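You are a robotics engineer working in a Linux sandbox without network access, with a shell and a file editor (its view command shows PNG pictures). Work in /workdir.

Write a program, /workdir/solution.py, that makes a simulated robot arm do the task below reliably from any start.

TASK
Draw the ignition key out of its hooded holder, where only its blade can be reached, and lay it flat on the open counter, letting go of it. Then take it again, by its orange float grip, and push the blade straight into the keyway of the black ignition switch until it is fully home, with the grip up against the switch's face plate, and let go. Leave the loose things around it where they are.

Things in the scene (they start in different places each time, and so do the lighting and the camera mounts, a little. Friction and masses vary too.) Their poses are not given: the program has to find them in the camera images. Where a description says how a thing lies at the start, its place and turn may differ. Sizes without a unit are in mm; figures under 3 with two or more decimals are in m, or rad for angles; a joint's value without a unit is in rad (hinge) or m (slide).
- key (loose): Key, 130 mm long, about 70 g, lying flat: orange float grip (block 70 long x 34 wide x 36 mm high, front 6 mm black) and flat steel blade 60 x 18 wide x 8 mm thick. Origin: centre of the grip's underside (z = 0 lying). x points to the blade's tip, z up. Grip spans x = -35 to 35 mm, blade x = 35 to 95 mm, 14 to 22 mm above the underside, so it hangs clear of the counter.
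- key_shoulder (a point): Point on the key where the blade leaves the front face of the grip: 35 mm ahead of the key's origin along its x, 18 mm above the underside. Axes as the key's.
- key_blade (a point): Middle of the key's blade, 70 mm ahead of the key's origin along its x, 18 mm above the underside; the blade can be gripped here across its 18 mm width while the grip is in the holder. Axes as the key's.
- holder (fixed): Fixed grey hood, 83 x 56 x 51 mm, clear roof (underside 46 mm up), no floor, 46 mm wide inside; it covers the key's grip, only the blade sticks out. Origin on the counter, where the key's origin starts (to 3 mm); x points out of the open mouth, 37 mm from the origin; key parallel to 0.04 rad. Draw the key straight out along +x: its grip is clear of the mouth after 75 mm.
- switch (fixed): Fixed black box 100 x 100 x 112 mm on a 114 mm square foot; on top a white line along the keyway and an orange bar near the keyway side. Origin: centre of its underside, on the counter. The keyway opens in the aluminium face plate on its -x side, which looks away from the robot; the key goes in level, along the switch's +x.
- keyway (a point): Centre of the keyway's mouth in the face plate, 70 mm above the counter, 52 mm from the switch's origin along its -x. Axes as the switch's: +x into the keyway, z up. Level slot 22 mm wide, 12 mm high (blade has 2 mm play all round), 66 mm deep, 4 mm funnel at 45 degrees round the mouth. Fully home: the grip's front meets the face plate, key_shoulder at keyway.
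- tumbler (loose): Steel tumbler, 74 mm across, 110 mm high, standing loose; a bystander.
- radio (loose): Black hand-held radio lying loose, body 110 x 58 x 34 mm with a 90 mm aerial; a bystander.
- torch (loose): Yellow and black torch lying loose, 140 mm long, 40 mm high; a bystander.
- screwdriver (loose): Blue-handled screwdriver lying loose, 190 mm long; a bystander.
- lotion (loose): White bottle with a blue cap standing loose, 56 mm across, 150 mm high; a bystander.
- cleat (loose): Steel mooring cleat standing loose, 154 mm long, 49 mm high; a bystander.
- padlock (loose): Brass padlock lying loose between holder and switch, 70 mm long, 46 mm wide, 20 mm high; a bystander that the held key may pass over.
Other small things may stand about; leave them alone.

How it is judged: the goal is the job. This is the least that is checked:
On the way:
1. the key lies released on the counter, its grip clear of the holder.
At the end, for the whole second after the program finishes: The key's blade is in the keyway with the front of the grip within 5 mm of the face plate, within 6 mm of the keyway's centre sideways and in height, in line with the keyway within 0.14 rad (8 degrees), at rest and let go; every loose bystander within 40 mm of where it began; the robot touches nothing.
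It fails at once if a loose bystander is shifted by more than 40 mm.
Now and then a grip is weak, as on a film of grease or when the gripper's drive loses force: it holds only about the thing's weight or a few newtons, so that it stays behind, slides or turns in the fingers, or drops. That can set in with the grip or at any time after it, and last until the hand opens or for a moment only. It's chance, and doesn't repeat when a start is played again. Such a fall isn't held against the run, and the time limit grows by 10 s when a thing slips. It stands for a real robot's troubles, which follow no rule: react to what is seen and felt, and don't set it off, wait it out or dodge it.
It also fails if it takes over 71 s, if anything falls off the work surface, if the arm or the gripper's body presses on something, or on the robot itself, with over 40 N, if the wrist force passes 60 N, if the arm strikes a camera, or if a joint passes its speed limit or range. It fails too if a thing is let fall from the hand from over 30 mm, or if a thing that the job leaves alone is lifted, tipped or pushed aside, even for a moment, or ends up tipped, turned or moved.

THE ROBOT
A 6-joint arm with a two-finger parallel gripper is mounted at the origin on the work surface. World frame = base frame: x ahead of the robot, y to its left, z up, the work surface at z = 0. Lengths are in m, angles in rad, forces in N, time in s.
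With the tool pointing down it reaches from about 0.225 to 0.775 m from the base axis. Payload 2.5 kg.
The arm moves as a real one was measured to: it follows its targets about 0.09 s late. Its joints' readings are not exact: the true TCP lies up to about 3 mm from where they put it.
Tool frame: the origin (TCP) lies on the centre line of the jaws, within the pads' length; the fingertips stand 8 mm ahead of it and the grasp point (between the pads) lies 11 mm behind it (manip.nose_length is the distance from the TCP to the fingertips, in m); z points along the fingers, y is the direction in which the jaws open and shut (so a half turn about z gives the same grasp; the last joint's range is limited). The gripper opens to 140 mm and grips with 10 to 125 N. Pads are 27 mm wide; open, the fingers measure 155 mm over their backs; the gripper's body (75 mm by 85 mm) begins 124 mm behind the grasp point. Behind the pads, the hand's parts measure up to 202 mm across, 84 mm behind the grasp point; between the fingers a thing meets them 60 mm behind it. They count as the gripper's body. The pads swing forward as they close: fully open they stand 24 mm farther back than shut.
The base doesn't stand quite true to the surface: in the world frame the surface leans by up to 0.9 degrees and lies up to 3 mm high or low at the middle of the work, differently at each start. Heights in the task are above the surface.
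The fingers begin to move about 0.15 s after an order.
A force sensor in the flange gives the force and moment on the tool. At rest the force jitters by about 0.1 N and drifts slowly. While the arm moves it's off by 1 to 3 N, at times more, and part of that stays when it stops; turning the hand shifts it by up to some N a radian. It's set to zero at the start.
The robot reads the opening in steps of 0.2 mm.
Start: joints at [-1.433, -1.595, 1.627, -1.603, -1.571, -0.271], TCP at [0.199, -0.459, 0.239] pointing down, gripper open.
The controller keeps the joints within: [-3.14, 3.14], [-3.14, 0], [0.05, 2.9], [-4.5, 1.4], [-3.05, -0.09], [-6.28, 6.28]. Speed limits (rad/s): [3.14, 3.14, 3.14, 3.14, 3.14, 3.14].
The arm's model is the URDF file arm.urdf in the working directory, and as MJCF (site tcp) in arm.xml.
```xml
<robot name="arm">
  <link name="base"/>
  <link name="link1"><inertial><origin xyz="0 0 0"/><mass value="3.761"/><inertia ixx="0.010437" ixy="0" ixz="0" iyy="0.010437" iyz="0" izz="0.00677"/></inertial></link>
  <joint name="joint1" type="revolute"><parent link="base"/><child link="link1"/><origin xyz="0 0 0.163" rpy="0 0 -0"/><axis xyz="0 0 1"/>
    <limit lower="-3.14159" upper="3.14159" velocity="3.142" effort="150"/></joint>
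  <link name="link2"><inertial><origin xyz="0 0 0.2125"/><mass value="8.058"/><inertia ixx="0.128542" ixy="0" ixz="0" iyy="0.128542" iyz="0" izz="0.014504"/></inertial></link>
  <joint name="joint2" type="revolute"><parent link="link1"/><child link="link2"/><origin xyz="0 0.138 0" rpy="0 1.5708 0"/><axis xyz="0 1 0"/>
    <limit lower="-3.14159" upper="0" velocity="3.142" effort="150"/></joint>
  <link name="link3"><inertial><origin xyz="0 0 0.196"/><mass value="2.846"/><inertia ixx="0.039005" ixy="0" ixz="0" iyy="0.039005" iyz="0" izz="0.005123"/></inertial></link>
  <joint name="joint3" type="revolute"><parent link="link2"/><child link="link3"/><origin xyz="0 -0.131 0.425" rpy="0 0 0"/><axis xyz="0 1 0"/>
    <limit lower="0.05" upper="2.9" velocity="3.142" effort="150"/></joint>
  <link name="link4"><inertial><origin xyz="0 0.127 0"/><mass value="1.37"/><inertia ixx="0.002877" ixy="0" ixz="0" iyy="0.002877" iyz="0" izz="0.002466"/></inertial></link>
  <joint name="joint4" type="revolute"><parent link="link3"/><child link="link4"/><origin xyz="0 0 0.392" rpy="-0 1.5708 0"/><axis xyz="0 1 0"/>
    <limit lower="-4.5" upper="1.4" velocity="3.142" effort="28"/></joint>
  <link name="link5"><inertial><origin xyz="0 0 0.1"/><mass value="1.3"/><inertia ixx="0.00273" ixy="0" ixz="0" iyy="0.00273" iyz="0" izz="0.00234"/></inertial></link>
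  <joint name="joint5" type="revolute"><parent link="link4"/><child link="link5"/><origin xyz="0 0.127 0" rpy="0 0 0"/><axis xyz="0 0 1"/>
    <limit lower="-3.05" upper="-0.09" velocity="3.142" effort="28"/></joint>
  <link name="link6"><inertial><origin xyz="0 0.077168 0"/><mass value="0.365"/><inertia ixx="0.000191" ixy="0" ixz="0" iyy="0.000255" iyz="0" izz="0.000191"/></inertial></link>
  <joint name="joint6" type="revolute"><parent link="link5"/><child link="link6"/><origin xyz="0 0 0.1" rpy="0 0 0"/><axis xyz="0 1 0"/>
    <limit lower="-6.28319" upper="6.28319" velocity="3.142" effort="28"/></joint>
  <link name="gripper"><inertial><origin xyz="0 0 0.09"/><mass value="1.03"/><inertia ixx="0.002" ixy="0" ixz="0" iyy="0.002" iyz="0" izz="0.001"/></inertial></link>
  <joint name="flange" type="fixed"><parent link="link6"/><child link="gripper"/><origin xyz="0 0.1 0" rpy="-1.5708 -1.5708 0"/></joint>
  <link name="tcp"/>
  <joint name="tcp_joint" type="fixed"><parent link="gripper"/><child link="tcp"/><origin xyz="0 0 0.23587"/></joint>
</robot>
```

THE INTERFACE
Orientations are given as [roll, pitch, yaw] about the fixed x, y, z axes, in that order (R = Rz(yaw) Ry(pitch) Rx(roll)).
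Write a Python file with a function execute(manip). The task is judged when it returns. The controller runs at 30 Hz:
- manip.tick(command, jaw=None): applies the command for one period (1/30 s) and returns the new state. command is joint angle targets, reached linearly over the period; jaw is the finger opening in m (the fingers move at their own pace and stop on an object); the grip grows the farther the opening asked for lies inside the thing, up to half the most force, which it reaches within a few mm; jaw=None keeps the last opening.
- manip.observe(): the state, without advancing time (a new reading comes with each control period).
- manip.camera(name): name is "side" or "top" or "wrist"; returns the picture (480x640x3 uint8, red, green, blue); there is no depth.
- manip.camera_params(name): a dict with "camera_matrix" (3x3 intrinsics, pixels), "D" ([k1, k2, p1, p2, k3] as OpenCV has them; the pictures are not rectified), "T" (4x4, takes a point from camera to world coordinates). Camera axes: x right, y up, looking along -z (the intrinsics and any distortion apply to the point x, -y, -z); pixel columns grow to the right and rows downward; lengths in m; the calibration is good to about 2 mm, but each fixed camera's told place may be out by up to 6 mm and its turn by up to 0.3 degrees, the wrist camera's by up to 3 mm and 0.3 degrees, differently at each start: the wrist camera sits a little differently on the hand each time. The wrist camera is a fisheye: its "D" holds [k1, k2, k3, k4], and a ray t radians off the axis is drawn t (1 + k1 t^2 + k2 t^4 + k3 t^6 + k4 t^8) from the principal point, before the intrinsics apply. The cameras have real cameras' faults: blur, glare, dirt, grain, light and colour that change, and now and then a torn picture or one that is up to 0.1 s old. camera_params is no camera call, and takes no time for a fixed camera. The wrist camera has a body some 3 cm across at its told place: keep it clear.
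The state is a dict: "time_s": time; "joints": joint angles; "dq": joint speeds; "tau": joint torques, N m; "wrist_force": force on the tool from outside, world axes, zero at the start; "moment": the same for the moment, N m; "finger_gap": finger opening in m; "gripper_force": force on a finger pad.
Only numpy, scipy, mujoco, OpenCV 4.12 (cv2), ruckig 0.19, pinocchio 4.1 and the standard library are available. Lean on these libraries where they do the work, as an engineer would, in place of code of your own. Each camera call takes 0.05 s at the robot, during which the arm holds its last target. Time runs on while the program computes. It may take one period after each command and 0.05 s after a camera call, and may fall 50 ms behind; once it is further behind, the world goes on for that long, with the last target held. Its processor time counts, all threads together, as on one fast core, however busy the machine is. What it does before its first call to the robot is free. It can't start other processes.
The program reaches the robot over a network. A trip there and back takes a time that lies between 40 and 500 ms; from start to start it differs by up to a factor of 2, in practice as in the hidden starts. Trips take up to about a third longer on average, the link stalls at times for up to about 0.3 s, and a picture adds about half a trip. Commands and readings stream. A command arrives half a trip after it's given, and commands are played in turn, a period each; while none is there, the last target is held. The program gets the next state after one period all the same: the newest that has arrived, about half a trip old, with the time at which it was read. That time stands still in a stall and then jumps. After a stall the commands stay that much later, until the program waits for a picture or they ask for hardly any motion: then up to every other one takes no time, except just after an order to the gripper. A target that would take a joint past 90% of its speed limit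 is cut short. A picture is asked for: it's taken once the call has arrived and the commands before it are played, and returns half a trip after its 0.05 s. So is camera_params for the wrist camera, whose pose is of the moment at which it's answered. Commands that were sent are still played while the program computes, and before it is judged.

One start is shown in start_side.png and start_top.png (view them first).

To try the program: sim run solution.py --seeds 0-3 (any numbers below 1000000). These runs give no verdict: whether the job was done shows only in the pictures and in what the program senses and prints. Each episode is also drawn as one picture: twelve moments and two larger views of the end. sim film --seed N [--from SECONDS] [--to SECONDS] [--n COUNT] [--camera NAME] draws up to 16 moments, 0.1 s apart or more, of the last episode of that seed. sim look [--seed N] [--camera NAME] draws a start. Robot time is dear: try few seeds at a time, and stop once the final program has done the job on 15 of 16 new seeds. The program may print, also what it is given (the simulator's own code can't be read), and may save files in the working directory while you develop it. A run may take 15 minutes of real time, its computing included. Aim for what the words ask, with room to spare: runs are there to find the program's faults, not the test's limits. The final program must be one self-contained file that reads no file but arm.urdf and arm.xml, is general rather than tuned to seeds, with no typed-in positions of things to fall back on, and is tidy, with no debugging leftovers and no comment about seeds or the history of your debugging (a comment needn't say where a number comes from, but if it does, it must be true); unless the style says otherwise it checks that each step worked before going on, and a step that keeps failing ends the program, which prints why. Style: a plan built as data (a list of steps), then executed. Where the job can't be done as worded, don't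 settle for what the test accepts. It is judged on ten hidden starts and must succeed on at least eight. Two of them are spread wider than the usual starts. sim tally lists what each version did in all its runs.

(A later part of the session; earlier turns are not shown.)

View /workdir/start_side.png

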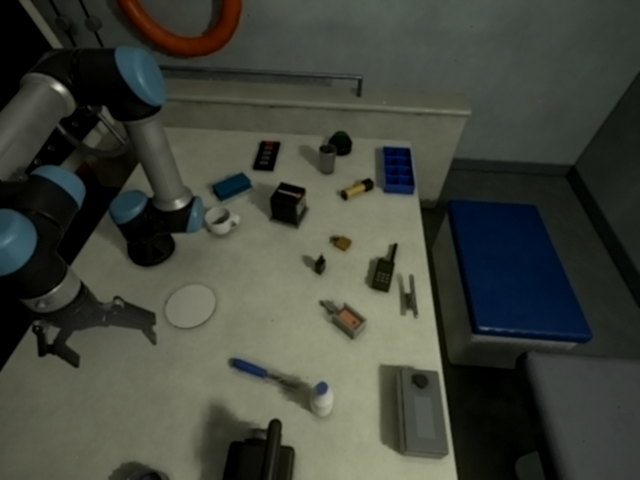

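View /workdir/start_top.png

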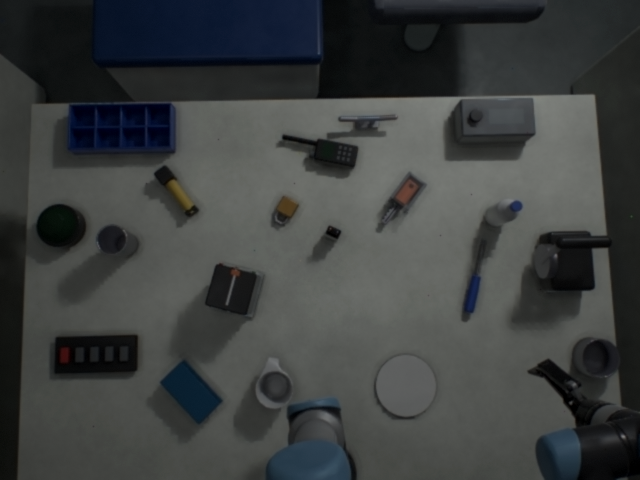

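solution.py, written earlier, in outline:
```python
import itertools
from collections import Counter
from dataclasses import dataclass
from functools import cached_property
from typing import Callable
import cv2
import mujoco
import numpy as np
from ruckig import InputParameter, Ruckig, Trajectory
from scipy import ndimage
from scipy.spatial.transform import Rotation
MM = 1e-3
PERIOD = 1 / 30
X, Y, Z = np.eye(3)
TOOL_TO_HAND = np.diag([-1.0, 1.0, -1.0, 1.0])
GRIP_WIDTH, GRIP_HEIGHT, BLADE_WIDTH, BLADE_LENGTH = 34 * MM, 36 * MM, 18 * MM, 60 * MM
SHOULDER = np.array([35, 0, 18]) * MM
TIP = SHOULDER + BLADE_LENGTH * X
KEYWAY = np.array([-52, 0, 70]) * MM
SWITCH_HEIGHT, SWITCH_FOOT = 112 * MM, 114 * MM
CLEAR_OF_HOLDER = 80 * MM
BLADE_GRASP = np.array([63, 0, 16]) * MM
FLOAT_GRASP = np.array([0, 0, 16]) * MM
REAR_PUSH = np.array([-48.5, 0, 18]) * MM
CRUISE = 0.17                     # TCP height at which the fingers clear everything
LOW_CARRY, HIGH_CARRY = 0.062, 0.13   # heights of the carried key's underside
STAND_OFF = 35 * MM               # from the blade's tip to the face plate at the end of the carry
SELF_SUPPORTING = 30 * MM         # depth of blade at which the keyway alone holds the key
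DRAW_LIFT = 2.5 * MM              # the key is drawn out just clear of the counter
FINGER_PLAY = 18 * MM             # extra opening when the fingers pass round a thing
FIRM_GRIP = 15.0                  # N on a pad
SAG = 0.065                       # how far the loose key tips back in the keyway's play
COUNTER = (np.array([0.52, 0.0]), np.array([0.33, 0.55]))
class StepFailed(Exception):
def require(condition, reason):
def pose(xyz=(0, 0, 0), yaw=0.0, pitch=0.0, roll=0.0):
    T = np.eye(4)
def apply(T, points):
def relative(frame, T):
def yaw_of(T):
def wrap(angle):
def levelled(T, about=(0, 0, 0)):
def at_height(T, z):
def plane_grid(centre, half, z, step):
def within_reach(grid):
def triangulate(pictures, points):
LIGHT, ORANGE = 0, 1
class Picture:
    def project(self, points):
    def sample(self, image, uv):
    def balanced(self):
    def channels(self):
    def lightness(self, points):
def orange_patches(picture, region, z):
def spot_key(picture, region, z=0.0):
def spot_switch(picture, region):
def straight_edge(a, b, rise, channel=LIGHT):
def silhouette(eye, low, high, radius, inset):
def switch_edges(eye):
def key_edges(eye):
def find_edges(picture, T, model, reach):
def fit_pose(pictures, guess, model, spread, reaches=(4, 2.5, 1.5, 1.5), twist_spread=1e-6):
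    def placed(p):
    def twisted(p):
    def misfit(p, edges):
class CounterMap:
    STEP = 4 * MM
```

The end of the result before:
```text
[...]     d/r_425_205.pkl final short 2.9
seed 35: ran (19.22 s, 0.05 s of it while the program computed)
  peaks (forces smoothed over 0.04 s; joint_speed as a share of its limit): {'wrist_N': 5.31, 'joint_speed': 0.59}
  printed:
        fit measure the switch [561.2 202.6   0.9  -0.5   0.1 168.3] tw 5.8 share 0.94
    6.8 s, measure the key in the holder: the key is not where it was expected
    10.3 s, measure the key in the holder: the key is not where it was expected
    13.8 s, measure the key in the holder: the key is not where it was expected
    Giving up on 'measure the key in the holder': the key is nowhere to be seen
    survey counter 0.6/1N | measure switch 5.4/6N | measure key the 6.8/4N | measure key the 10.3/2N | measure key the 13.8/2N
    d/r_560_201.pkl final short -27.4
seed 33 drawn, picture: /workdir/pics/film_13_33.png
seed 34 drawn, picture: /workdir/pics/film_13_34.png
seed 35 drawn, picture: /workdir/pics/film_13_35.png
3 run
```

```bash
cd /workdir; cat > t10.py <<'E'
from solution import *
import pickle,sys
np.set_printoptions(precision=0,suppress=True,linewidth=200)
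pics,log,K,S,Hd=pickle.load(open('d/r_560_201.pkl','rb'))
for p in pics[5:]:
    v=Picture(p[2],p[3],p[4]); print(p[0],[(a[0].mean(0)*1e3,a[1]) for a in orange_patches(v,COUNTER,.036) if a[1]>100],np.median(v.rgb[150:280,200:440].reshape(-1,3),0))
cv2.imwrite('m.png',np.hstack([pics[5][2],pics[6][2]])[...,::-1])
cv2.imwrite('m2.png',np.vstack([cv2.imread('d/map_509_176.png'),cv2.imread('d/map_425_205.png')]))
pics,log,K,S,Hd=pickle.load(open('d/r_425_205.pkl','rb'))
print([(round(s['time_s'],2),int(np.linalg.norm(s['wrist_force'])),round(s['finger_gap']*1e3),int(s['gripper_force'])) for t,q,s in log if t=='grip the float'][-30:])
E
python3 t10.py
```

View /workdir/m.png

View /workdir/m2.png

```text
measure the key in the holder [(array([ 522., -244.,   36.]), 912.5), (array([608., 314.,  36.]), 337.5)] [229. 248. 242.]
measure the key in the holder [(array([ 522., -243.,   36.]), 900.0), (array([623., 304.,  36.]), 787.5)] [227. 246. 240.]
measure the key in the holder [(array([ 384., -487.,   36.]), 13087.5), (array([ 523., -248.,   36.]), 1287.5), (array([632., 312.,  36.]), 887.5)] [214. 238. 230.]
measure the key in the holder [(array([ 521., -246.,   36.]), 850.0), (array([639., 353.,  36.]), 443.75)] [232. 249. 244.]
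measure the key in the holder [(array([ 521., -245.,   36.]), 781.25), (array([653., 342.,  36.]), 412.5)] [234. 250. 246.]
measure the key in the holder [(array([ 353., -498.,   36.]), 16906.25), (array([ 246., -480.,   36.]), 781.25), (array([ 523., -249.,   36.]), 1375.0), (array([632., 312.,  36.]), 900.0)] [214. 237. 229.]
measure the key in the holder [(array([ 521., -245.,   36.]), 825.0), (array([638., 353.,  36.]), 393.75)] [230. 248. 243.]
measure the key in the holder [(array([ 521., -246.,   36.]), 837.5), (array([652., 343.,  36.]), 431.25)] [233. 250. 245.]
measure the key in the holder [(array([ 399., -497.,   36.]), 6212.5), (array([ 521., -247.,   36.]), 1100.0), (array([632., 312.,  36.]), 800.0)] [220. 241. 234.]
measure the key in the holder [(array([629., 197.,  36.]), 681.25)] [221. 239. 233.]
[(20.67, 0, 52, 0), (20.71, 0, 52, 0), (20.73, 0, 52, 0), (20.76, 0, 52, 0), (20.8, 0, 52, 0), (20.84, 0, 52, 0), (20.88, 0, 52, 0), (20.9, 0, 52, 0), (20.94, 0, 52, 0), (20.97, 0, 52, 0), (21.01, 0, 52, 0), (21.03, 0, 52, 0), (21.07, 0, 52, 0), (21.1, 0, 52, 0), (21.13, 0, 52, 0), (21.17, 0, 52, 0), (21.2, 0, 50, 0), (21.23, 0, 42, 0), (21.27, 31, 32, 40), (21.3, 5, 32, 62), (21.33, 4, 32, 62), (21.37, 4, 32, 62), (21.4, 4, 32, 62), (21.43, 4, 32, 62), (21.47, 4, 32, 62), (21.5, 4, 32, 62), (21.53, 4, 32, 62), (21.57, 4, 32, 62), (21.61, 4, 32, 62), (21.63, 4, 32, 62)]
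```

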